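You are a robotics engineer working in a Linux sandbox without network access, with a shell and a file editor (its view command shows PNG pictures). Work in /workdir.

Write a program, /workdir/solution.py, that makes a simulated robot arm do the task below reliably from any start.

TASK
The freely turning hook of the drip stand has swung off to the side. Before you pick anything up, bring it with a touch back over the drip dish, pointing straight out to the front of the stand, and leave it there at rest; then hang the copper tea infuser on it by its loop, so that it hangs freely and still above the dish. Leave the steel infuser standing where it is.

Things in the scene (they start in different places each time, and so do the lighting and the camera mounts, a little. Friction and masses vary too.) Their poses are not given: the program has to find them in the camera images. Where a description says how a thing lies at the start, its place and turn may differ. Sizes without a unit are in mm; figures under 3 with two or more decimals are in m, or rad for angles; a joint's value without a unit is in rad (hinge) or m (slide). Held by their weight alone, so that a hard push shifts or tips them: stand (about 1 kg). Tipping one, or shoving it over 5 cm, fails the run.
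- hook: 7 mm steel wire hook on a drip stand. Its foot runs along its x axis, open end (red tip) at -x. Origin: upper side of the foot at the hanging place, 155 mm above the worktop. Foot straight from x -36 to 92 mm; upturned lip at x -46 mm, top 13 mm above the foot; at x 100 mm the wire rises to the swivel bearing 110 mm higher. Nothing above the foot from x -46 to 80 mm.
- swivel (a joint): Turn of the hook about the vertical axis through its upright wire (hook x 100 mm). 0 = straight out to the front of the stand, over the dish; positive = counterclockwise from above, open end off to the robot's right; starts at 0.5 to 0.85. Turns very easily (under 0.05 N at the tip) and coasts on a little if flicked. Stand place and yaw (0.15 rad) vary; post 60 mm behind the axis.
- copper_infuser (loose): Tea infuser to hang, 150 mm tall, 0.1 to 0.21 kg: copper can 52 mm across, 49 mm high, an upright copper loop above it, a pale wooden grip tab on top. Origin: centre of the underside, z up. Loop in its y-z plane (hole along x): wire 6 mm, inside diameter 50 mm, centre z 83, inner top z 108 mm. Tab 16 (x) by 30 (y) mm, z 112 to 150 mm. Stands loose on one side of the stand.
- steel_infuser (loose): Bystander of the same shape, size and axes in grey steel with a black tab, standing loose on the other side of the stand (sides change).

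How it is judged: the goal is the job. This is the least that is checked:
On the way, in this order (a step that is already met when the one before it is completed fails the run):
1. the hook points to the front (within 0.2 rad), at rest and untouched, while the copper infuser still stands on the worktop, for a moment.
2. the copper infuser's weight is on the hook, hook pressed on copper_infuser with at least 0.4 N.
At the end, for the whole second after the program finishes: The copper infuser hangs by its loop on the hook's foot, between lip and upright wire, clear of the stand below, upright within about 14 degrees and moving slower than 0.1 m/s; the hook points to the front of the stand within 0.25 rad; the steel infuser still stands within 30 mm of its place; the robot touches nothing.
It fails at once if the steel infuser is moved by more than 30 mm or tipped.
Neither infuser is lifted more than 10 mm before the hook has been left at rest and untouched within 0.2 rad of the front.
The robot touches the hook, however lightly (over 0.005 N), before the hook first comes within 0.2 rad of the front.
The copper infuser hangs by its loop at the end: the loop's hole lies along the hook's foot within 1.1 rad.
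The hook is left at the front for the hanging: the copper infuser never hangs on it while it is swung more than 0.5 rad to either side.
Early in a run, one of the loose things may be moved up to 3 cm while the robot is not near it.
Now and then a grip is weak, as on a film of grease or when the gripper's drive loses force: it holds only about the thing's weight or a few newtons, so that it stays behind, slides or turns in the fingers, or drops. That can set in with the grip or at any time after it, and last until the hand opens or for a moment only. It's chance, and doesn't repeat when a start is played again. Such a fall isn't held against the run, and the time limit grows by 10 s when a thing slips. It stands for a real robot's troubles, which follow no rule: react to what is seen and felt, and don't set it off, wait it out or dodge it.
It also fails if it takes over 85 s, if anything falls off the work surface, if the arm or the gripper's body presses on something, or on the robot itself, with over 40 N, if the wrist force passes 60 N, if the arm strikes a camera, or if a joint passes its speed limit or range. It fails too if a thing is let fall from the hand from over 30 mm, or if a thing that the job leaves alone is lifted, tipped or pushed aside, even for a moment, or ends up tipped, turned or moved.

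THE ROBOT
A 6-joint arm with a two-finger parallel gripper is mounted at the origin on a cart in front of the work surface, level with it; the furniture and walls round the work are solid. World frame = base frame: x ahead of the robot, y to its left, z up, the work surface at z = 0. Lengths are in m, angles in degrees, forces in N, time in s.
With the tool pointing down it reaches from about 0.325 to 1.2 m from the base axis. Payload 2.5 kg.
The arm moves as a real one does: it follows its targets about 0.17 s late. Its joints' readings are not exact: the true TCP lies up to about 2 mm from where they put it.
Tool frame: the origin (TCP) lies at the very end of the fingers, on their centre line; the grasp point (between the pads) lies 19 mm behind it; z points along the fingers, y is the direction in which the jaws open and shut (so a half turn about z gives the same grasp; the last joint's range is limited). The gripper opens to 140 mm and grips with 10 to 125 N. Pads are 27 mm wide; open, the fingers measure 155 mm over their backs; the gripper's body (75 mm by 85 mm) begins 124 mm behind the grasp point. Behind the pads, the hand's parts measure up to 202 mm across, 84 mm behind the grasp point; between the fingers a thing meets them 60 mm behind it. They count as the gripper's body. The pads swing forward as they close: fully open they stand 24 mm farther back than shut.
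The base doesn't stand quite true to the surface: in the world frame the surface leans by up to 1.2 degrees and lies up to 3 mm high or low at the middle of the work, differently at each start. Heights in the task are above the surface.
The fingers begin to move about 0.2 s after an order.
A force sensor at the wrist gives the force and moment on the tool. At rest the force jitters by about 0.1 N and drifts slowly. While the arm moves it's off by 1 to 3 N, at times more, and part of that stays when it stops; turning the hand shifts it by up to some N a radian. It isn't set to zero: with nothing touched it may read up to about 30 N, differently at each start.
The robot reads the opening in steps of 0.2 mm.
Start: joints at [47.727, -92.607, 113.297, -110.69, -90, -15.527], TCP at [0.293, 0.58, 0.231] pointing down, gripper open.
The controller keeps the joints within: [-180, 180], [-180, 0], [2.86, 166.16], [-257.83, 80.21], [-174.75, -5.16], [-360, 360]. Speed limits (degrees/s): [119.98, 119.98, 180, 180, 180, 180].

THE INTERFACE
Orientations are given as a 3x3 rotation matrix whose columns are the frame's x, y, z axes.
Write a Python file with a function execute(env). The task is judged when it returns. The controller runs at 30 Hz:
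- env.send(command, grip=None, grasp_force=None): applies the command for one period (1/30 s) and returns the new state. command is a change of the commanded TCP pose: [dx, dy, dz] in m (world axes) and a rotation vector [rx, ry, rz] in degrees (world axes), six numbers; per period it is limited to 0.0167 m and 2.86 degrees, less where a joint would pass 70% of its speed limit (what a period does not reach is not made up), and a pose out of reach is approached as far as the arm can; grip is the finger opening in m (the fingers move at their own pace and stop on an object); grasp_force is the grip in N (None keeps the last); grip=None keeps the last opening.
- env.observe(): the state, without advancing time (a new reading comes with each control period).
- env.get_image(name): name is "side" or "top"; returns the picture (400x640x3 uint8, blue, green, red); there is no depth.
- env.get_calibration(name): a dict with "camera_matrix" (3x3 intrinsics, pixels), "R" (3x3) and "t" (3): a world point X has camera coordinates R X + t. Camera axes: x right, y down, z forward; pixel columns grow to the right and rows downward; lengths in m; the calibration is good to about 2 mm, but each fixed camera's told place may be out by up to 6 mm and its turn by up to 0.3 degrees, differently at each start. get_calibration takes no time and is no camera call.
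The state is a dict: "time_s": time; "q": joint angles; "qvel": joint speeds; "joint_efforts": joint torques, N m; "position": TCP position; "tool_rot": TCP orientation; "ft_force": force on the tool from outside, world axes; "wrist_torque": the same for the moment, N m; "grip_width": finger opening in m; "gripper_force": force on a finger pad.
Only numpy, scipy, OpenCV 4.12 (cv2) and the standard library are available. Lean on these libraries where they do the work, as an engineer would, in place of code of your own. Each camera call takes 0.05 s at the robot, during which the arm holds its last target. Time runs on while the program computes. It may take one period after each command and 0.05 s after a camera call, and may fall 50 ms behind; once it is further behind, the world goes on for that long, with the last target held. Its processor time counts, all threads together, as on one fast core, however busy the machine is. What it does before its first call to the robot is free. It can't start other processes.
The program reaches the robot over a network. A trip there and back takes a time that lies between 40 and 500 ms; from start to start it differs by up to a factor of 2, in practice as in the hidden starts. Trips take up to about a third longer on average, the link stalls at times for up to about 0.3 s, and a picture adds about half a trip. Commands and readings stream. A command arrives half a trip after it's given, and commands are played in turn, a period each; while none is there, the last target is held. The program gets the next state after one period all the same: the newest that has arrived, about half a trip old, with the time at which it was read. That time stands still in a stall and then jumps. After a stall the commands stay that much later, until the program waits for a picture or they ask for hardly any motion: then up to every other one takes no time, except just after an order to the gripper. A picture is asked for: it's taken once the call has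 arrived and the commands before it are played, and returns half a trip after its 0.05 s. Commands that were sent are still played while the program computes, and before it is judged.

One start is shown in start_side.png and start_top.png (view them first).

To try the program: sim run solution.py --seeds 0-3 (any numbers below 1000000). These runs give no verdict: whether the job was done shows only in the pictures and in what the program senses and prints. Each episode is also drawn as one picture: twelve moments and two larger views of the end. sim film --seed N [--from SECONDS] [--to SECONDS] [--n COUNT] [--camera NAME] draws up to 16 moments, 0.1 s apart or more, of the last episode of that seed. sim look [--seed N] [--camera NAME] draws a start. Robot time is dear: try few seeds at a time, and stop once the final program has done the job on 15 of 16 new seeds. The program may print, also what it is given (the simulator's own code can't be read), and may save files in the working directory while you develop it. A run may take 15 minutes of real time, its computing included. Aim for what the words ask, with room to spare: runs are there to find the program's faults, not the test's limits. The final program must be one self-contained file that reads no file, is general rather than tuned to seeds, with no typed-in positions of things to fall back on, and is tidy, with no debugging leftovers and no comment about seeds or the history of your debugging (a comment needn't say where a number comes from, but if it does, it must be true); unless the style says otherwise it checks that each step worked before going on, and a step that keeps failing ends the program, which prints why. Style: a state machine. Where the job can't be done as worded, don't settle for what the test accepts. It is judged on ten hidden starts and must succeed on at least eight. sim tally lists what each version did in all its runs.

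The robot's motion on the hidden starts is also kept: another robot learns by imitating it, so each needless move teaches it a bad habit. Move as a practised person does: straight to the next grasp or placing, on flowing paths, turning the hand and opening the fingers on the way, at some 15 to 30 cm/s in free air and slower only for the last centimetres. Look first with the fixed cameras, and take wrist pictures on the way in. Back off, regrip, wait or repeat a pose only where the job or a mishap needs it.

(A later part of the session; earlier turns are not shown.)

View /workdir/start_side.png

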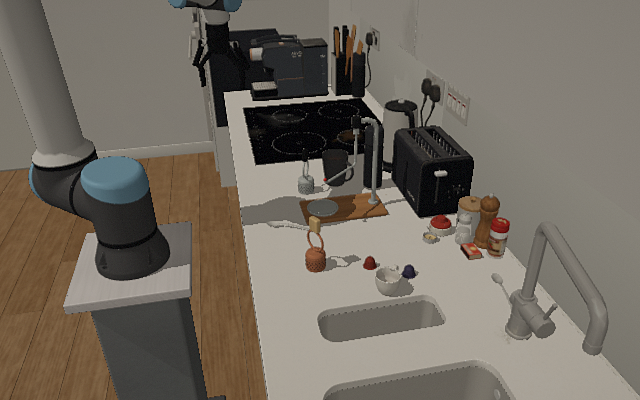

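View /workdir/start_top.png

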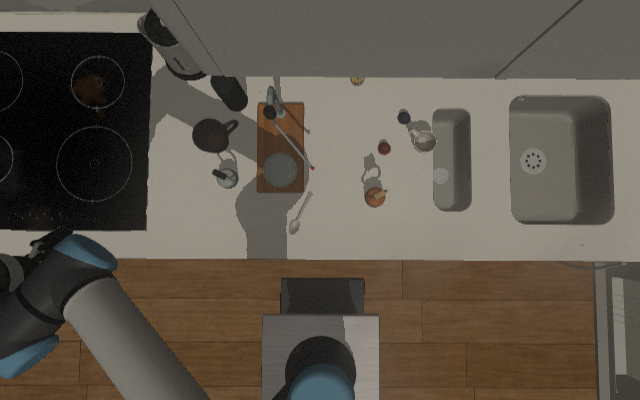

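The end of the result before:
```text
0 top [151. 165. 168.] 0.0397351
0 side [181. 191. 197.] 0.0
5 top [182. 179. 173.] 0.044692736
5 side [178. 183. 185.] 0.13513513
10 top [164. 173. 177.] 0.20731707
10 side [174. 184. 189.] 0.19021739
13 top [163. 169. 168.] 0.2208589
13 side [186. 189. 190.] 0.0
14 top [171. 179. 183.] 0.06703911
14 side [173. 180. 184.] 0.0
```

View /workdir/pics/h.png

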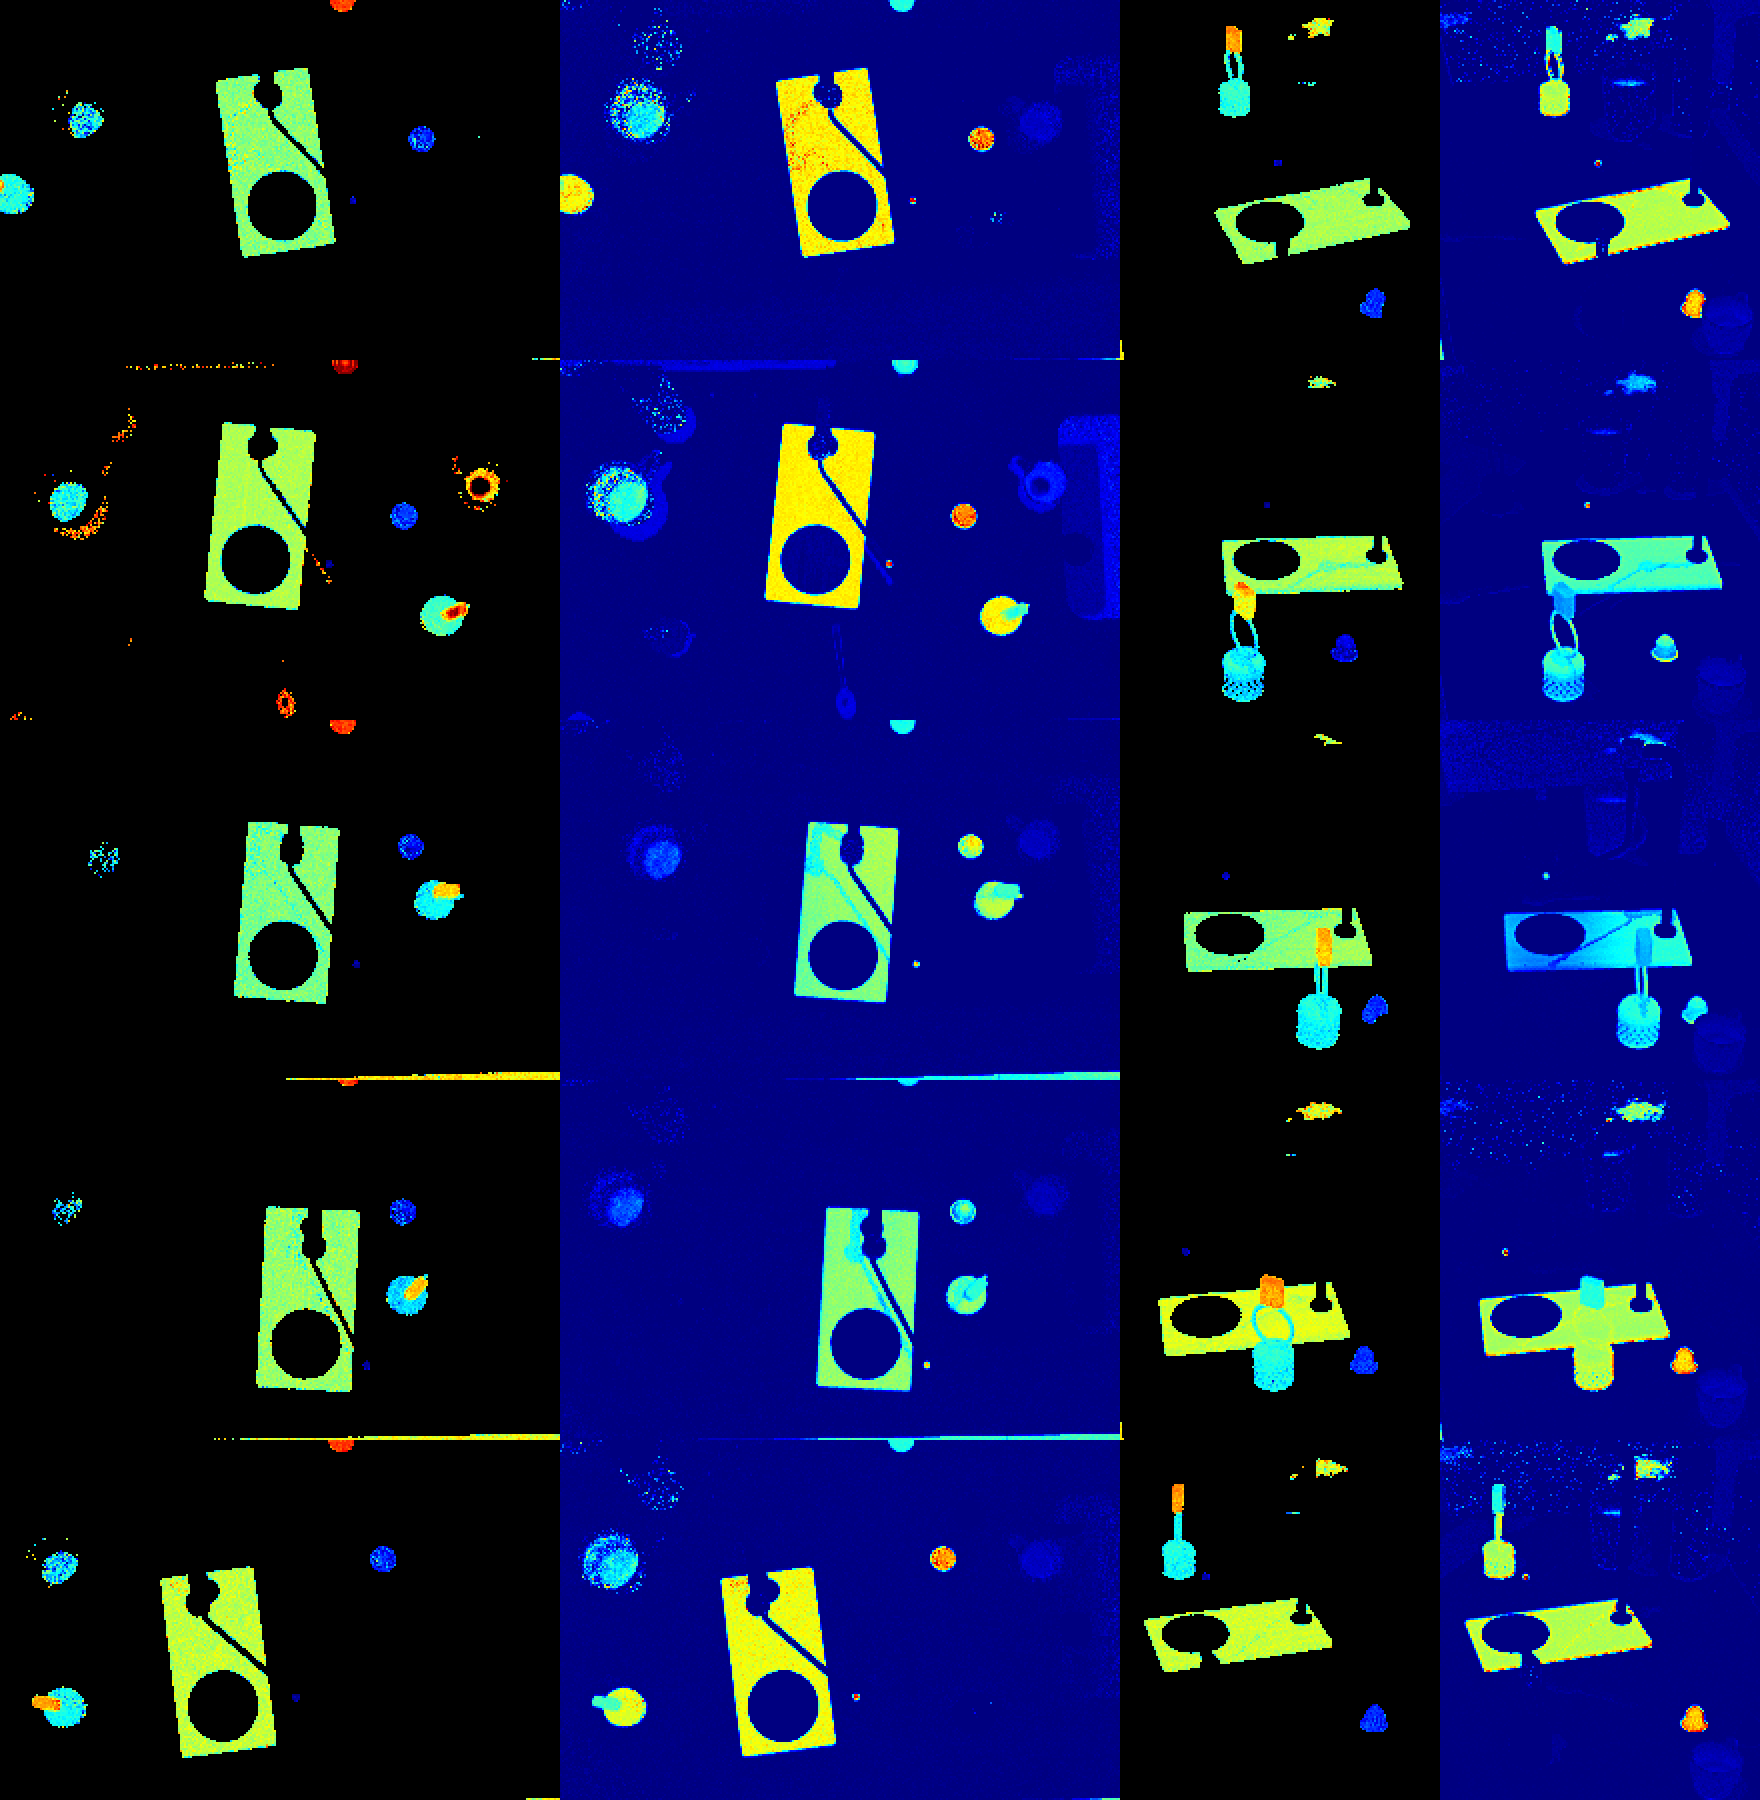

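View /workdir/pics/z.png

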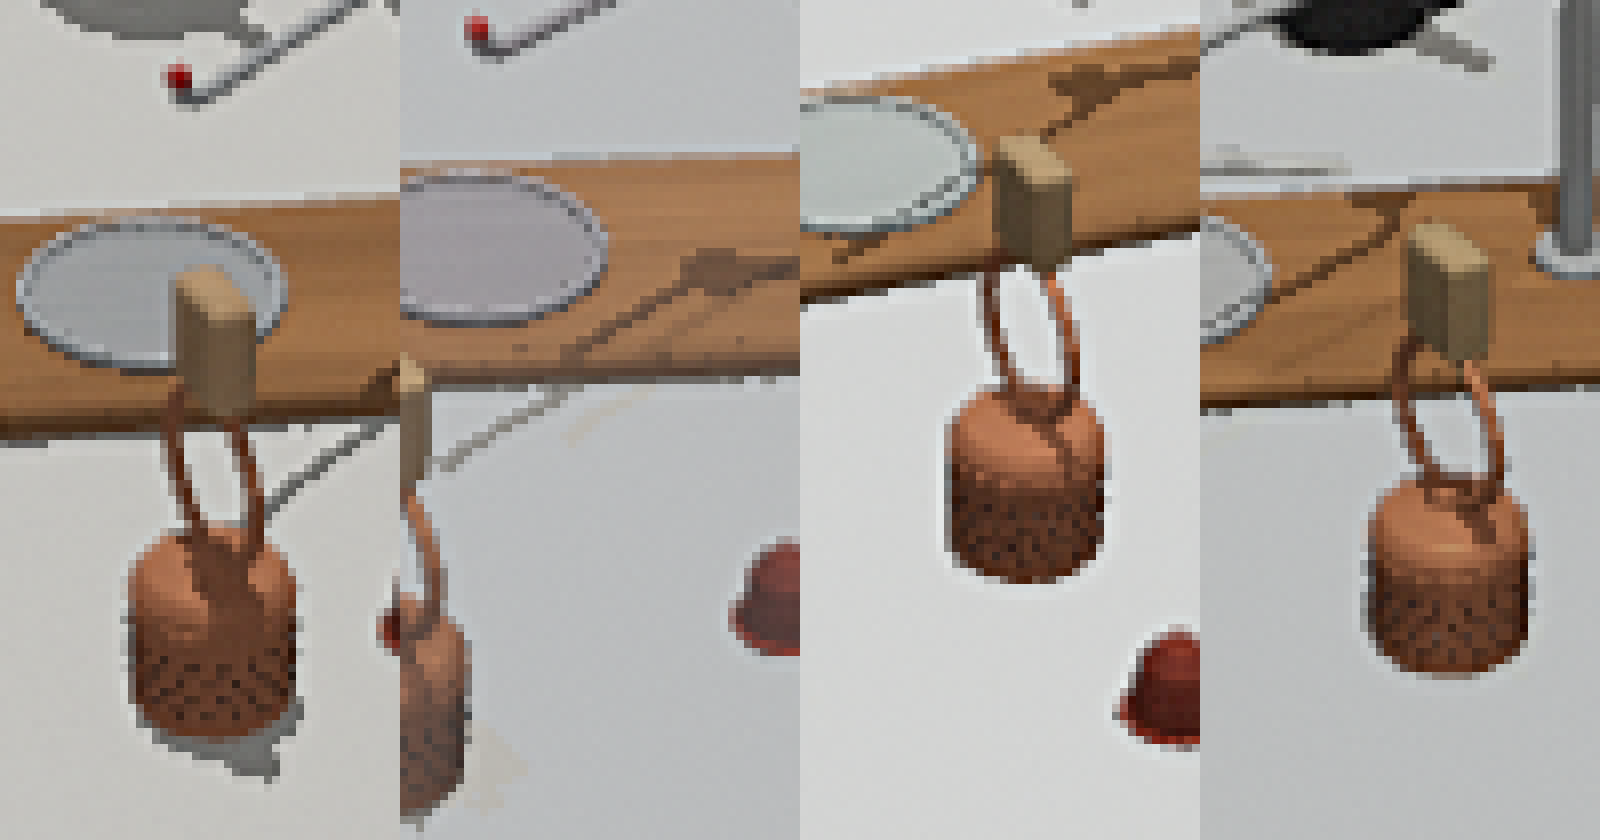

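```bash
cd /workdir; cat > dims.py <<'E'
import pickle,cv2,numpy as np,glob
from scipy.optimize import least_squares
from scipy.spatial.transform import Rotation as Rot
def proj(c,X):
    p=(np.asarray(X,float)@c['R'].T+c['t'])@c['camera_matrix'].T; return p[...,:2]/p[...,2:]
def back(c,uv,z):
    o=-c['R'].T@c['t']; d=c['R'].T@np.linalg.solve(c['camera_matrix'],[*uv,1]); return o+d*(z-o[2])/d[2]
a=np.linspace(0,2*np.pi,32,endpoint=False); circ=np.c_[np.cos(a),np.sin(a),0*a]
res=[]
for f in sorted(glob.glob('data/g*.pkl')):
    d=pickle.load(open(f,'rb')); M={}
    for n in('top','side'):
        im=d[n].astype(np.float32); u,v=proj(d['c'+n],[.55,0,0]).astype(int)
        im/=np.median(im[v-50:v+50,u-80:u+80].reshape(-1,3),0)
        B,G,R=cv2.split(im); C=R-B; h=(G-B)/np.maximum(C,.01)
        M[n]=(C,h,np.clip(C/np.maximum(cv2.dilate(C,np.ones((3,3))),.15),0,1),im)
    c=d['ctop']; C,h,cov,im=M['top']
    m=((C>.12)&(h>.33)).astype(np.uint8); m[250:]=0
    n,l,st,ce=cv2.connectedComponentsWithStats(cv2.morphologyEx(m,cv2.MORPH_CLOSE,np.ones((5,5)))); k=1+np.argmax(st[1:,4])
    P=np.array([back(c,p[::-1],.012) for p in np.argwhere(l==k)])[:,:2].astype(np.float32)
    (cx,cy),(w,hh),an=cv2.minAreaRect(P); 
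    if w<hh: an+=90
    an=np.radians((an+90)%180-90)
    def rend(n,p,x,y,yaw):
        L,W,T,dx,dr,dz=p; Rz=Rot.from_euler('z',yaw).as_matrix(); c=d['c'+n]
        u,v=proj(c,[cx,cy,0]).astype(int)-60
        img=np.zeros((480,480),np.uint8)
        box=np.array([[i*L/2,j*W/2,k*T] for i in(-1,1) for j in(-1,1) for k in(0,1)])
        for pts,val in((box,255),(np.r_[circ*dr+[dx,0,T],circ*dr+[dx,0,T+dz]],0)):
            q=((proj(c,pts@Rz.T+[x,y,0])-[u,v]+.5)*4-.5)*16
            cv2.fillConvexPoly(img,cv2.convexHull(np.round(q).astype(np.int32)),val,cv2.LINE_8,4)
        r=cv2.resize(img,(120,120),interpolation=cv2.INTER_AREA)/255.-M[n][2][v:v+120,u:u+120]
        return cv2.GaussianBlur(r,(0,0),.7).ravel()
    fun=lambda p:np.r_[rend('top',p[:6],*p[6:9]),rend('side',p[:6],*p[9:])]
    def jac(p): return np.array([(fun(p+e)-fun(p-e))/2/e.sum() for e in np.diag([.001]*8+[.01,.001,.001,.01])]).T
    p=least_squares(fun,[.23,.12,.012,-.06,.045,.003,cx,cy,an,cx,cy,an],jac,loss='cauchy',f_scale=.3,x_scale=.01,max_nfev=20).x
    Rz=Rot.from_euler('z',p[8]).as_matrix(); o=np.r_[p[6:8],0]
    red=cv2.GaussianBlur(np.clip(C*(1-h/.12),0,None)*(C>.05),(0,0),.8); red[250:]=0; red[:80]=0;red[:,:200]=0; red[:,420:]=0
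    red=red-cv2.GaussianBlur(red,(0,0),2.5)
    v,u=np.unravel_index(red.argmax(),red.shape); w=np.clip(red[v-2:v+3,u-2:u+3],0,None); g=np.mgrid[-2:3,-2:3]
    uv=[u+(w*g[1]).sum()/w.sum(),v+(w*g[0]).sum()/w.sum()]
    tip=(back(c,uv,.165)-o)@Rz
    # bearing
    u,v=proj(c,o+Rz@[.04,0,.28]).astype(int); s=im[v-14:v+15,u-14:u+15]; dk=((s.max(2)<s.max(2).min()+.17)&(s[...,2]-s[...,0]<.06)).astype(np.uint8)
    dk=cv2.morphologyEx(dk,cv2.MORPH_OPEN,np.ones((3,3))); b=np.argwhere(dk).mean(0)[::-1]+[u-14,v-14]
    be=(back(c,b,.28)-o)@Rz
    print(np.round(p[:6]*1e3,1),np.round(p[6:9],3),np.round((p[9:]-p[6:9])*1e3,1),np.round(tip[:2]*1e3),np.round(be[:2]*1e3,1),round(np.median(h[l==k]),2))
    res.append(np.r_[p[:6],tip[:2],be[:2]])
res=np.array(res); print(np.median(res,0))
print([round(float(np.median(np.hypot(res[:,6]-a,res[:,7]))),4) for a in(.035,.04,.045,.05)])
E
python3 dims.py
```

```text
[246.5 128.1  -5.7 -62.6  48.5  14.6] [0.575 0.007 0.134] [  9.1  -2.5 -32.6] [-80. -84.] [40.5 -0.1] 0.4
[246.2 127.8   9.9 -62.8  48.4   7.5] [ 0.622  0.004 -0.148] [ -6.1   6.7 -11.3] [ -66. -105.] [40.4 -3.9] 0.44
[246.1 127.6  10.5 -62.9  48.4   7.1] [ 0.656  0.017 -0.121] [-1.2 13.1  2.5] [-75. -97.] [38.8 -7.8] 0.47
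[246.5 127.1   7.3 -63.1  48.3   8. ] [ 0.572 -0.037  0.026] [ 2.5  0.4 16.9] [-93. -74.] [19.6  1.8] 0.46
[244.6 126.6  10.7 -62.   47.3   5.8] [ 0.626  0.014 -0.068] [ 0.6  9.8 -0.6] [-89. -75.] [nan nan] 0.44
[245.8 126.7   9.1 -62.4  47.8   7.6] [ 0.585  0.029 -0.13 ] [  3.6   3.4 -12.5] [-71. -94.] [51.5  6.9] 0.44
[246.5 127.5   8.1 -62.8  48.2   8.3] [ 0.592 -0.064 -0.034] [  6.3  14.7 -26.5] [ -58. -110.] [42.2  0.2] 0.45
[246.9 127.3   8.6 -63.1  48.2   6.8] [ 0.622 -0.037 -0.08 ] [-5.  11.6  2.6] [-86. -86.] [22.2 -4.4] 0.45
[233.1 128.    7.8 -56.8  47.3   8.5] [ 0.603 -0.01   0.086] [  2.8  -5.2 -17.8] [ -57. -105.] [46.9  3.5] 0.43
[244.4 127.    7.5 -62.   48.2   6.9] [0.603 0.088 0.08 ] [-13.5   5.6 -24. ] [-67. -99.] [30.4  0.5] 0.46
[246.5 127.1  10.7 -62.3  48.5   7.1] [ 0.534 -0.008 -0.108] [ -0.7  14.6 -20.7] [-74. -93.] [43.  -2.5] 0.4
[247.5 128.5   7.3 -63.7  48.4   8.5] [ 0.566 -0.055 -0.138] [10.1 11.4  4.4] [-89. -75.] [36.1  1.6] 0.46
[247.  127.2   6.6 -63.1  48.2   7.2] [0.6   0.107 0.11 ] [-6.9  6.5 12.7] [-93. -72.] [29.9  5.1] 0.45
[246.7 127.1   9.8 -62.6  48.6   7.3] [ 0.495 -0.034 -0.073] [ -6.4   5.1 -24.3] [-88. -74.] [40.7 -1.2] 0.42
[246.5 127.6   6.  -62.7  48.6   8. ] [0.496 0.088 0.111] [-1.2 -6.6  4.4] [-74. -96.] [42.1  5.4] 0.45
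[245.8 127.1   8.7 -62.7  47.9   7.2] [ 0.541  0.048 -0.135] [ -0.5  -3.7 -17.8] [-74. -97.] [46.3 -7.7] 0.41
[ 0.24647682  0.1272604   0.00834592 -0.06271496  0.04823054  0.0073993
 -0.07457414 -0.09394585         nan         nan]
[0.1446, 0.1487, 0.1526, 0.1565]
/workdir/dims.py:45: RuntimeWarning: Mean of empty slice.
  dk=cv2.morphologyEx(dk,cv2.MORPH_OPEN,np.ones((3,3))); b=np.argwhere(dk).mean(0)[::-1]+[u-14,v-14]
numpy/_core/_methods.py:136: RuntimeWarning: invalid value encountered in divide
  ret = um.true_divide(
```

```bash
cd /workdir; cat > cab.py <<'E'
import pickle,cv2,numpy as np,glob
A=[];b=[]
for f in sorted(glob.glob('data/g*.pkl')):
    d=pickle.load(open(f,'rb')); c=d['ctop']; g=d['top'].astype(float).mean(2)
    o=-c['R'].T@c['t']; sl=[]
    for u in range(380,480,8):
        col=g[30:130,u-2:u+3].mean(1); dv=np.diff(col); k=dv.argmax(); v=30+k+.5
        r=c['R'].T@np.linalg.solve(c['camera_matrix'],[u,v,1]); sl.append(r[0]/-r[2])
    s=np.median(sl); print(o.round(3),round(s,4),round(o[0]+s*o[2],3))
    A.append([1,s]); b.append(o[0]+s*o[2])
print(np.linalg.lstsq(A,b,rcond=None))
E
python3 cab.py; sim look --seed 2 --camera top; sim look --seed 2 --camera x
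```

```text
[0.41  0.01  1.419] 0.2785 0.805
[0.387 0.004 1.425] 0.3026 0.818
[ 0.367 -0.019  1.445] 0.3169 0.825
[ 0.359 -0.007  1.436] 0.3148 0.811
[ 0.363 -0.018  1.443] 0.3161 0.82
[0.405 0.012 1.418] 0.2797 0.802
[ 0.391 -0.017  1.449] 0.2954 0.819
[ 0.374 -0.005  1.414] 0.3111 0.814
[0.372 0.016 1.437] 0.3164 0.826
[0.38  0.013 1.442] 0.3164 0.836
[ 0.395 -0.008  1.451] 0.2871 0.812
[0.353 0.015 1.411] 0.3306 0.819
[0.349 0.013 1.446] 0.3264 0.82
[ 0.403 -0.015  1.425] 0.2889 0.815
[0.35  0.014 1.414] 0.3405 0.831
[ 0.361 -0.03   1.411] 0.3305 0.828
(array([0.70653706, 0.36321353]), array([0.00054545]), np.int32(2), array([4.18724019, 0.07006606]))
picture: /workdir/pics/look_2.png
refused: cameras: side, top
```

```bash
cd /workdir; python3 -c "
import pickle,cv2,glob,numpy as np
d=pickle.load(open(sorted(glob.glob('data/g*'))[2],'rb'));c=d['cside'];im=d['side'].copy()
im=cv2.resize(cv2.convertScaleAbs(im,alpha=1.6),None,fx=2,fy=2)
for z in(.35,.45,.55):
  for y in np.arange(-.8,1,.1):
    p=c['camera_matrix']@(c['R']@[.818-.31*z,y,z]+c['t']);cv2.circle(im,tuple((2*p[:2]/p[2]).astype(int)),3,(0,0,255),-1)
cv2.imwrite('pics/z.png',im)"
```

View /workdir/pics/z.png

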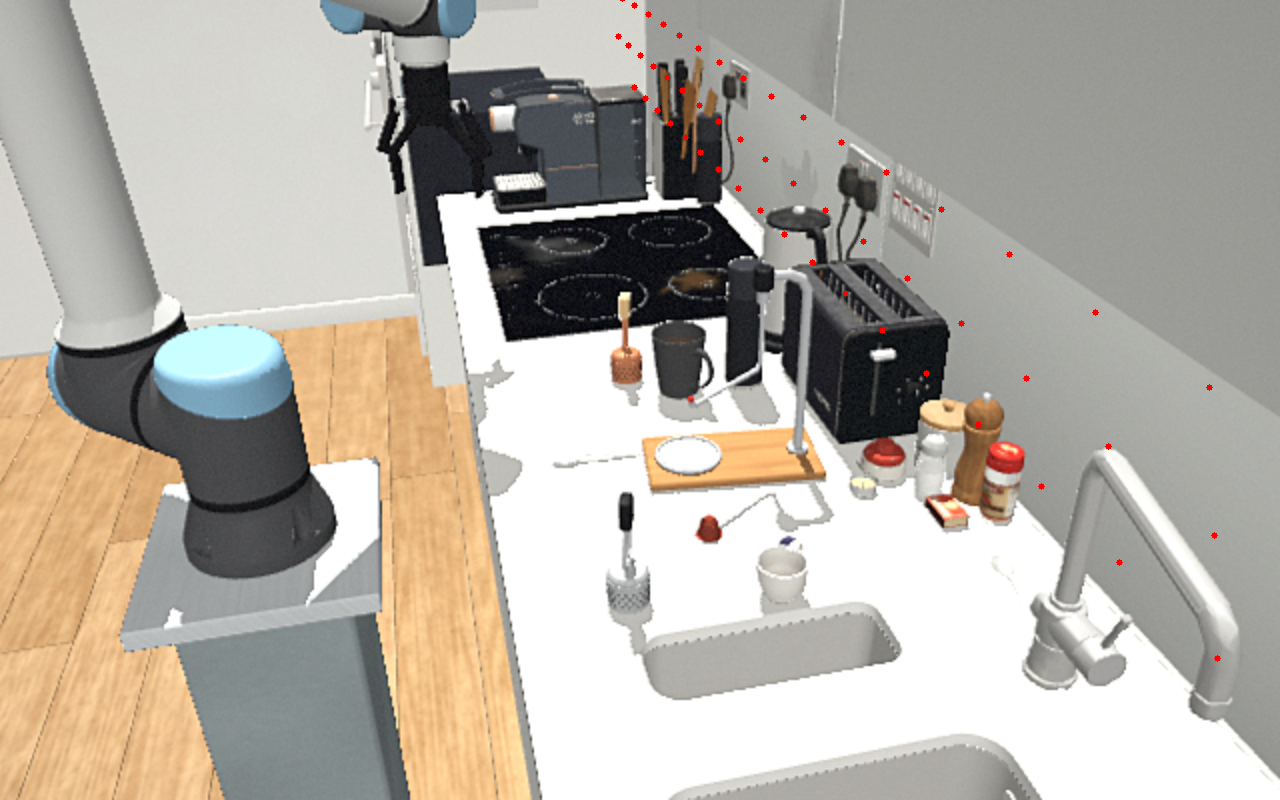

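```bash
cd /workdir; cat > solution.py <<'E'
"""Turn the drip stand's hook to the front, then hang the copper infuser on it.

A first pair of pictures gives the stand, the hook, the infuser, the lean of the
worktop and the cameras' mounting errors. Everything after that is planned in
the worktop's frame (z = 0 on the worktop). Lengths in m, angles in rad.
"""
from collections import Counter, namedtuple

import cv2
import numpy as np
from scipy.optimize import least_squares
from scipy.spatial.transform import Rotation

cv2.setNumThreads(1)

# Stand, in its own frame: origin under the swivel axis, front towards -x.
BOARD_X, BOARD_HALF_WIDTH, BOARD_TOP = (-0.160, 0.085), 0.063, 0.012
DISH_X, DISH_RADIUS, DISH_TOP = -0.100, 0.048, 0.017
# Hook. Radii are measured from the swivel axis.
FOOT_TOP, WIRE_RADIUS = 0.155, 0.0035
TIP_RADIUS, TIP_Z, HANG_RADIUS = 0.146, 0.165, 0.100
# Infuser, in its own frame.
CAN_PROFILE = ((0.026, 0.0), (0.026, 0.038), (0.021, 0.046), (0.008, 0.052))
CAN_RADIUS, CAN_Z = 0.026, 0.025
LOOP_Z, LOOP_RADIUS, LOOP_WIRE, LOOP_INNER_TOP = 0.083, 0.028, 0.006, 0.108
TAB_X, TAB_Y, TAB_BOTTOM, TAB_TOP, TAB_Z = 0.016, 0.030, 0.112, 0.150, 0.131

# Where things are looked for: the part of the counter within the arm's reach.
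SEARCH_X, SEARCH_Y = (0.32, 0.80), (-0.45, 0.45)

PERIOD = 1 / 30
FAST, MEDIUM, SLOW, TURN_RATE = 0.28, 0.12, 0.05, 1.2
OPENING, GRIP_FORCE = 0.056, 40.0
CLEAR_Z = 0.192          # fingertips pass over the hook's lip and the infusers
PUSH_Z, PUSH_RADIUS = 0.139, 0.095
WRIST_LENGTH = 0.40      # from the fingertips to the middle of the wrist
WRIST_MAX_X = 0.54       # keeps the wrist in front of the wall cabinets
THREAD_RADIUS = TIP_RADIUS + 0.032
THREAD_Z = 0.158         # height of the loop's centre while it passes the lip
FRONT_TOLERANCE = 0.07
BUMP_FORCE = 12.0
MAX_TRIES = 4

UP = np.array([0.0, 0.0, 1.0])
TOOL_DOWN = Rotation.from_euler("x", np.pi)


# ---------------------------------------------------------------- geometry

class Pose(namedtuple("Pose", "p r")):
    """Position and rotation of a frame."""

    def apply(self, points):
        return self.r.apply(np.asarray(points, float)) + self.p

    def __mul__(self, other):
        return Pose(self.apply(other.p), self.r * other.r)

    def inv(self):
        return Pose(-self.r.inv().apply(self.p), self.r.inv())

    def moved(self, shift):
        return Pose(self.p + shift, self.r)

    def at_height(self, z):
        return Pose(np.array([self.p[0], self.p[1], z]), self.r)

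    @property
    def yaw(self):
        side = self.r.apply([0, 1, 0])
        return np.arctan2(-side[0], side[1])

    @property
    def tilt(self):
        return np.arccos(np.clip(self.r.apply(UP)[2], -1, 1))


def upright(x, y, yaw, z=0.0):
    return Pose(np.array([x, y, z]), Rotation.from_rotvec([0, 0, yaw]))


def fold(yaw):
    """The infuser looks the same after a half turn."""
    return (yaw + np.pi / 2) % np.pi - np.pi / 2


def on_hook(stand, angle, radius, z, left=0.0):
    """Frame on the line of the hook's foot, with its x axis towards the swivel."""
    return stand * upright(0, 0, angle) * upright(-radius, left, 0, z)


def lean_back(x):
    """Rotation that leans a hand at x far enough back to clear the cabinets."""
    return Rotation.from_rotvec([0, -np.arcsin(max(x - WRIST_MAX_X, 0) / WRIST_LENGTH), 0])


def ring(radius, z, x=0.0):
    a = np.linspace(0, 2 * np.pi, 24, endpoint=False)
    return np.c_[x + radius * np.cos(a), radius * np.sin(a), np.full(a.size, z)]


def box(xs, half_y, zs):
    return np.array([[x, y, z] for x in xs for y in (-half_y, half_y) for z in zs])


# ------------------------------------------------------------------ vision

# A model is a list of parts in drawing order: points, colour class, wire thickness.
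BOARD = box(BOARD_X, BOARD_HALF_WIDTH, (0, BOARD_TOP))
STAND_MODEL = [
    (BOARD, "board", None),
    (np.r_[ring(DISH_RADIUS, BOARD_TOP, DISH_X), ring(DISH_RADIUS, DISH_TOP, DISH_X)], None, None),
]
INFUSER_MODEL = [
    (np.vstack([ring(r, z) for r, z in CAN_PROFILE]), "copper", None),
    (ring(LOOP_RADIUS, 0)[:, ::-1] + LOOP_Z * UP, "copper", LOOP_WIRE),
    (box((-TAB_X / 2, TAB_X / 2), TAB_Y / 2, (TAB_BOTTOM, TAB_TOP)), "tab", None),
]


class Camera(namedtuple("Camera", "matrix pose")):
    """Pinhole camera; pose takes scene points to camera coordinates."""

    def project(self, points):
        p = self.pose.apply(points) @ self.matrix.T
        return p[..., :2] / p[..., 2:]

    def ray(self, pixels):
        back = self.pose.inv()
        pixels = np.asarray(pixels, float)
        rays = np.concatenate([pixels, np.ones_like(pixels[..., :1])], axis=-1)
        return back.p, back.r.apply(rays @ np.linalg.inv(self.matrix).T)

    def on_plane(self, pixels, z):
        origin, rays = self.ray(pixels)
        return origin + rays * (z - origin[2]) / rays[..., 2:]

    def mask(self, points, shape):
        hull = cv2.convexHull(np.round(self.project(points)).astype(np.int32))
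        return cv2.fillConvexPoly(np.zeros(shape, np.uint8), hull, 1) > 0


def blur(image, sigma):
    return cv2.GaussianBlur(image, (0, 0), sigma)


def ramp(value, zero, one):
    return np.clip((value - zero) / (one - zero), 0, 1)


def sample(image, pixels):
    pixels = np.float32(pixels).reshape(1, -1, 2)
    return cv2.remap(image, pixels, None, cv2.INTER_LINEAR)[0]


class View:
    """One picture, split into soft colour classes.

    Hue is (G - B) / (R - B) after balancing on the worktop, which neither shadow
    nor haze changes. Copper is redder than the board's wood, the tab yellower.
    """

    def __init__(self, image, camera, board_hue=None):
        self.camera = camera
        area = box(SEARCH_X, SEARCH_Y[1], (0,))
        self.area = camera.mask(area, image.shape[:2])
        white = np.median(image[self.area][::7], axis=0)
        blue, green, red = cv2.split(image.astype(np.float32) / np.float32(white))
        self.chroma, self.yellow = red - blue, green - blue
        self.hue = blur(self.yellow, 0.6) / np.maximum(blur(self.chroma, 0.6), 0.02)
        if board_hue is not None:
            self.classify(board_hue)

    def classify(self, board_hue):
        self.board_hue = board_hue
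        nearby = cv2.dilate(self.chroma, np.ones((3, 3), np.uint8))
        cover = ramp(self.chroma, 0.03, np.maximum(0.7 * nearby, 0.13))
        hue = self.hue - board_hue
        copper, tab = ramp(hue, -0.04, -0.09), ramp(hue, 0.06, 0.12)
        red = np.clip(self.chroma - self.yellow / (0.6 * board_hue), 0, None) * (self.chroma > 0.03)
        self.maps = {
            "board": cover * ramp(hue, -0.14, -0.08),
            "copper": cover * copper * ramp(hue, -0.29, -0.22),
            "tab": cover * tab,
            "tip": blur(red, 0.8) - blur(red, 2.0),
        }


class Patch:
    """The part of a view round a model, for comparing with drawings of the model."""
    FINE, MARGIN, SOFTEN = 4, 8, 0.8

    def __init__(self, view, model, pose, classes):
        self.camera, self.model, self.classes = view.camera, model, classes
        self.points = np.vstack([part[0] for part in model])
        self.splits = np.cumsum([len(part[0]) for part in model])[:-1]
        pixels = self.camera.project(pose.apply(self.points))
        self.corner = np.floor(pixels.min(axis=0)) - self.MARGIN
        self.size = tuple(int(n) for n in np.ceil(pixels.max(axis=0)) + self.MARGIN - self.corner)
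        centre = tuple(self.corner + (np.array(self.size) - 1) / 2)
        self.seen = np.array([blur(cv2.getRectSubPix(np.float32(view.maps[c]), self.size, centre),
                                   self.SOFTEN) for c in classes])
        self.scale = self.FINE * self.camera.matrix[0, 0] / self.camera.pose.apply(pose.p)[2]

    def draw(self, pose):
        pixels = (self.camera.project(pose.apply(self.points)) - self.corner + 0.5) * self.FINE - 0.5
        outlines = np.split(np.round(pixels * 16).astype(np.int32), self.splits)
        layers = []
        for wanted in self.classes:
            canvas = np.zeros((self.size[1] * self.FINE, self.size[0] * self.FINE), np.uint8)
            for outline, (_, colour, wire) in zip(outlines, self.model):
                value = 255 * (colour == wanted)
                if wire:
                    cv2.polylines(canvas, [outline], True, value, round(wire * self.scale), shift=4)
                else:
                    cv2.fillConvexPoly(canvas, cv2.convexHull(outline), value, shift=4)
            small = cv2.resize(canvas, self.size, interpolation=cv2.INTER_AREA)
            layers.append(blur(small.astype(np.float32) / 255, self.SOFTEN))
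        return np.array(layers)

    def match(self, pose):
        """Share of the drawn model that has the right colour in the picture."""
        drawn = self.draw(pose)
        return float(np.minimum(drawn, self.seen).sum() / max(drawn.sum(), 1))


def fit(views, model, classes, pose_of, guess, steps):
    """Fit pose_of(*values) to the views' silhouettes. Returns the pose and its worst match."""
    steps = np.array(steps)
    patches = [Patch(view, model, pose_of(*guess), classes) for view in views]

    def residual(u):
        pose = pose_of(*(guess + (u - 1) * steps))
        return np.concatenate([(p.draw(pose) - p.seen).ravel() for p in patches]).astype(float)

    def jacobian(u):
        return np.array([residual(u + e) - residual(u - e) for e in np.eye(len(u)) / 2]).T

    u = least_squares(residual, np.ones(len(steps)), jacobian, xtol=0.02, ftol=1e-3, max_nfev=14).x
    pose = pose_of(*(guess + (u - 1) * steps))
    return pose, min(p.match(pose) for p in patches)


def find_board(top):
    """Rough pose of the stand: the largest wooden patch seen from above."""
    wood = np.uint8(top.area & (top.chroma > 0.12) & (top.hue > 0.3))
    wood = cv2.morphologyEx(wood, cv2.MORPH_CLOSE, np.ones((5, 5), np.uint8))
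    wood = cv2.morphologyEx(wood, cv2.MORPH_OPEN, np.ones((3, 3), np.uint8))
    contours = cv2.findContours(wood, cv2.RETR_EXTERNAL, cv2.CHAIN_APPROX_NONE)[0]
    if not contours:
        return None
    outline = top.camera.on_plane(max(contours, key=cv2.contourArea)[:, 0], BOARD_TOP)
    (x, y), (a, b), angle = cv2.minAreaRect(np.float32(outline[:, :2]))
    yaw = fold(np.radians(angle + (90 if a < b else 0)))
    return upright(x, y, yaw) * upright(-np.mean(BOARD_X), 0, 0)


def fit_stand(view, guess):
    return fit([view], STAND_MODEL, ["board"], upright, [*guess.p[:2], guess.yaw], [0.003, 0.003, 0.03])


def fit_standing(views, guess):
    return fit(views, INFUSER_MODEL, ["copper", "tab"], lambda x, y, yaw: upright(x, y, yaw, guess.p[2]),
               [*guess.p[:2], guess.yaw], [0.002, 0.003, 0.15])


def best_place(views, places, parts):
    """Of the candidate places of an upright infuser, the one whose parts have the right colours."""
    score = np.ones(len(places))
    for view in views:
        for colour, height, sigma in parts:
            score *= sample(blur(view.maps[colour], sigma), view.camera.project(places + height * UP)) + 0.05
    return places[np.argmax(score)]


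def grid(xs, ys, zs, step=0.004):
    axes = [np.arange(low, high + step / 2, step) for low, high in (xs, ys, zs)]
    return np.stack(np.meshgrid(*axes), axis=-1).reshape(-1, 3)


def find_standing(views, places):
    """Pose and match of the copper infuser standing at one of the places."""
    x, y, z = best_place(views, places, [("copper", CAN_Z, 4.0), ("tab", TAB_Z, 2.5)])
    patches = [Patch(view, INFUSER_MODEL, upright(x, y, 0, z), ["copper", "tab"]) for view in views]
    guesses = [upright(x, y, yaw, z) for yaw in np.arange(-1.5, 1.6, 0.3)]
    guess = min(guesses, key=lambda g: sum(((p.draw(g) - p.seen) ** 2).sum() for p in patches))
    return fit_standing(views, guess)


def find_tip(views, stand):
    """The hook's angle and its red tip's pixel in each view, or None if the tip is hidden."""
    angles = np.arange(-0.6, 1.2, 0.01)
    arc = stand.apply(np.c_[-TIP_RADIUS * np.cos(angles), -TIP_RADIUS * np.sin(angles), TIP_Z + 0 * angles])
    tracks = [view.camera.project(arc) for view in views]
    near = [sample(cv2.dilate(view.maps["tip"], np.ones((5, 5), np.uint8)), track)
            for view, track in zip(views, tracks)]
    best = np.argmax(np.prod(np.clip(near, 1e-3, None), axis=0))
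    if min(n[best] for n in near) < 0.03:
        return None
    pixels = []
    for view, track in zip(views, tracks):
        u, v = np.round(track[best]).astype(int) - 5
        window = view.maps["tip"][v:v + 11, u:u + 11]
        m = cv2.moments(np.clip(window - 0.4 * window.max(), 0, None))
        pixels.append(np.array([u + m["m10"] / m["m00"], v + m["m01"] / m["m00"]]))
    miss = sum(((track - pixel) ** 2).sum(axis=1) for track, pixel in zip(tracks, pixels))
    return angles[np.argmin(miss)], pixels


def adjust(cameras, sightings, stand, infuser, angle):
    """Bundle adjustment of the things, the worktop's lean and the cameras' mounting errors.

    Returns the worktop's frame in the world, then cameras, stand, infuser and hook
    angle in that frame.
    """
    spread = np.r_[0.008, 0.008, 0.002, np.tile([0.003] * 3 + [0.0025] * 3, len(cameras))]
    middle = np.array([stand.p[0] + DISH_X, 0, 0])

    def unpack(v):
        errors = v[7:] * spread
        lean = Rotation.from_rotvec([errors[0], errors[1], 0])
        worktop = Pose(middle - lean.apply(middle) + errors[2] * UP, lean)
        moved = [Camera(c.matrix, Pose(e[:3], Rotation.from_rotvec(e[3:])) * c.pose * worktop)
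                 for c, e in zip(cameras, errors[3:].reshape(-1, 6))]
        return worktop, moved, upright(*v[:3]), upright(*v[3:6]), v[6]

    def residual(v):
        _, moved, *things = unpack(v)
        points = landmarks(*things)
        return np.r_[np.concatenate([(c.project(points) - s).ravel() / 0.4 for c, s in zip(moved, sightings)]),
                     v[7:], v[5] - infuser.yaw]

    guess = np.r_[stand.p[:2], stand.yaw, infuser.p[:2], infuser.yaw, angle, np.zeros(spread.size)]
    return unpack(least_squares(residual, guess, method="lm", x_scale="jac", xtol=1e-4, ftol=1e-4).x)


def landmarks(stand, infuser, angle):
    """The board's upper corners, the infuser's middle and the hook's tip."""
    return np.vstack([stand.apply(BOARD[1::2]), infuser.apply(0.06 * UP),
                      on_hook(stand, angle, TIP_RADIUS, TIP_Z).p])


def survey(views):
    """Work out the scene from a top and a side view. None if something is not found."""
    rough = find_board(views[0])
    if rough is None:
        return None
    for view in views:
        wood = view.camera.mask(rough.apply(BOARD), view.hue.shape) & (view.chroma > 0.1)
        view.classify(float(np.median(view.hue[wood])))
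    infuser, _ = find_standing(views[:1], best_near(views))
    sightings, stands = [], []
    for view in views:
        stand, stand_match = fit_stand(view, rough)
        seen, match = find_standing([view], around(infuser, 0.024))
        if min(stand_match, match) < 0.6:
            return None
        stands.append(stand)
        sightings.append(view.camera.project(landmarks(stand, seen, 0)))
    things = [stands[0], infuser]
    cameras = [view.camera for view in views]
    shifted = [Camera(c.matrix, c.pose * Pose(s.p - stands[0].p, Rotation.identity())) for c, s in zip(cameras, stands)]
    for view, camera in zip(views, shifted):
        view.camera = camera
    tip = find_tip(views, stands[0])
    if tip is None:
        return None
    for sighting, pixel in zip(sightings, tip[1]):
        sighting[-1] = pixel
    worktop, cameras, stand, infuser, angle = adjust(cameras, sightings, *things, tip[0])
    for view, camera in zip(views, cameras):
        view.camera = camera
    return worktop, stand, fit_standing(views, infuser)[0], angle


def around(pose, reach):
    x, y, z = pose.p
    return grid((x - reach, x + reach), (y - reach, y + reach), (z, z))


def best_near(views):
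    place = best_place(views, grid(SEARCH_X, SEARCH_Y, (0, 0)), [("copper", CAN_Z, 4.0), ("tab", TAB_Z, 2.5)])
    return around(upright(*place[:2], 0), 0.016)
E
cat > tv.py <<'E'
import pickle,glob,time,numpy as np,cv2,solution as S
from solution import *
def cam(c): return Camera(c['camera_matrix'],Pose(c['t'],Rotation.from_matrix(c['R'])))
def overlay(img,view,pose,model=INFUSER_MODEL,s=6,extra=()):
    u,v=view.camera.project(pose.apply([0,0,.07])).astype(int)-[25,38]
    im=cv2.resize(img[v:v+76,u:u+50],None,fx=s,fy=s,interpolation=cv2.INTER_CUBIC)
    for pts,c,w in model:
        q=np.int32((view.camera.project(pose.apply(pts))-[u,v]+.5)*s-.5)
        cv2.polylines(im,[q if w else cv2.convexHull(q)],True,(0,255,0),1)
    return im
if __name__=='__main__':
  o=[];E=[]
  for f in sorted(glob.glob('data/g*.pkl')):
    d=pickle.load(open(f,'rb')); t=time.process_time()
    vs=[View(d[n],cam(d['c'+n])) for n in('top','side')]
    r=survey(vs); t=time.process_time()-t
    if r is None: print(f,'none'); continue
    w,st,inf,an=r
    s,m=find_standing(vs[1:],around(inf,.045)); tp,m2=find_standing(vs[:1],around(inf,.045))
    tips=[find_tip([v],st) for v in vs]
    e=np.r_[np.concatenate([tt[1][0]-v.camera.project(on_hook(st,an,TIP_RADIUS,TIP_Z).p) for tt,v in zip(tips,vs)]),(s.p-inf.p)[:2]*1e3,np.degrees(w.r.as_rotvec()[:2]),w.apply([.55,0,0])[2]*1e3];E.append(e)
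    print('%.2fs'%t,st.p[:2].round(3),'%.2f an %.2f'%(st.yaw,an),[round(float(x[0]),2) for x in tips],(st.inv()*inf).p[:2].round(3),'yaw %.2f %.2f %.2f m %.2f %.2f'%(inf.yaw,s.yaw,tp.yaw,m,m2),e.round(1),[round(float(v.maps['tip'][tuple(np.round(tt[1][0][::-1]).astype(int))]),2) for tt,v in zip(tips,vs)])
    o.append(np.hstack([overlay(d[n],v,inf,s=4) for n,v in zip(('top','side'),vs)]))
  print(np.mean(E,0).round(2),np.std(E,0).round(2))
  cv2.imwrite('pics/z.png',np.vstack([np.hstack(o[i:i+4]) for i in range(0,len(o)-3,4)]))
E
OMP_NUM_THREADS=1 python3 tv.py
```

View /workdir/pics/z.png

```text
0.33s [0.614 0.007] 0.13 an 0.62 [0.62, 0.63] [-0.031  0.363] yaw 0.19 0.21 0.06 m 0.85 0.70 [-0.4 -0.1  0.1  0.4 -0.6 -0.6  0.   0.5 -0.8] [0.32, 0.34]
0.36s [0.654 0.002] -0.15 an 0.80 [0.8, 0.81] [-0.103 -0.209] yaw 0.16 -0.28 0.45 m 0.69 0.65 [-0.2  0.2 -0.   1.1  0.8  5.1  0.1 -0.   0. ] [0.3, 0.3]
0.20s [0.692 0.016] -0.12 an 0.71 [0.71, 0.71] [-0.165  0.277] yaw -0.23 -0.19 -0.49 m 0.77 0.73 [ 0.   0.1 -0.2  0.5  0.1  3.4  0.7 -0.3 -0.5] [0.28, 0.29]
0.23s [ 0.61  -0.034] 0.03 an 0.53 [0.53, 0.54] [-0.216 -0.243] yaw 0.29 -0.17 0.14 m 0.79 0.72 [-0.   0.4 -0.2  1.2  0.8  2.3  0.1 -0.6 -0.1] [0.27, 0.29]
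data/g04_19856.pkl none
0.25s [0.624 0.026] -0.13 an 0.73 [0.72, 0.74] [-0.15 -0.26] yaw 0.34 -0.19 0.35 m 0.72 0.69 [-0.4 -0.1  0.2  0.5  0.5  1.9 -0.5  0.4 -0. ] [0.37, 0.28]
0.30s [ 0.63  -0.061] -0.04 an 0.86 [0.86, 0.86] [-0.147  0.273] yaw -0.18 -0.17 -0.15 m 0.77 0.75 [-0.1 -0.  -0.   0.4  0.1 -0.5  0.1  0.4  0.2] [0.27, 0.36]
0.24s [ 0.655 -0.035] -0.08 an 0.61 [0.61, 0.61] [-0.19   0.136] yaw -0.20 -0.17 -0.25 m 0.76 0.72 [ 0.1  0.3 -0.2  0.7  0.2  1.9  0.7 -0.6 -0.5] [0.37, 0.24]
0.24s [ 0.646 -0.009] 0.08 an 0.81 [0.81, 0.81] [-0.247 -0.239] yaw -0.33 -0.20 -0.33 m 0.74 0.71 [-0.1  0.1 -0.   0.7  0.2  2.2 -0.3  0.4  0.3] [0.34, 0.29]
0.25s [0.634 0.091] 0.08 an 0.76 [0.76, 0.77] [-0.073  0.25 ] yaw -0.19 -0.18 -0.49 m 0.63 0.62 [-0.5 -0.2  0.2  0.2  2.  15.4 -0.2  0.5 -0.2] [0.3, 0.23]
0.21s [ 0.569 -0.007] -0.11 an 0.70 [0.7, 0.71] [-0.005 -0.205] yaw -0.10 -0.11 -0.01 m 0.83 0.78 [-0.   0.  -0.   0.2  0.1  0.3  0.1  0.3 -0.1] [0.23, 0.15]
0.25s [ 0.607 -0.056] -0.14 an 0.55 [0.54, 0.56] [-0.184 -0.132] yaw 0.35 0.35 0.48 m 0.71 0.65 [-0.2  0.1 -0.   0.6 -0.4  0.4 -0.1 -0.1  0.1] [0.3, 0.19]
0.22s [0.633 0.114] 0.11 an 0.52 [0.51, 0.52] [-0.112 -0.219] yaw 0.23 -0.26 0.52 m 0.76 0.70 [-0.1  0.2 -0.   0.6  0.7  2.6 -0.2 -0.4 -0.1] [0.29, 0.26]
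0.23s [ 0.528 -0.034] -0.08 an 0.55 [0.54, 0.55] [-0.026 -0.134] yaw 0.79 -1.17 0.74 m 0.74 0.81 [-0.2  0.1  0.2  0.3  0.3  2.1  0.   0.3 -0.6] [0.29, 0.32]
0.20s [0.532 0.09 ] 0.11 an 0.72 [0.72, 0.72] [-0.074  0.214] yaw -0.19 -0.06 -0.24 m 0.89 0.81 [-0.2 -0.1 -0.1  0.5 -0.8 -2.5  0.1 -0.2 -0.4] [0.36, 0.36]
0.22s [0.576 0.041] -0.14 an 0.72 [0.72, 0.72] [-0.009 -0.198] yaw 0.32 0.26 0.50 m 0.77 0.64 [-0.   0.1 -0.2  0.8 -0.4  0.   0.4 -0.2 -0.3] [0.3, 0.35]
[-0.16  0.08 -0.02  0.57  0.24  2.28  0.07  0.02 -0.19] [0.17 0.16 0.15 0.27 0.66 3.95 0.32 0.38 0.3 ]
```

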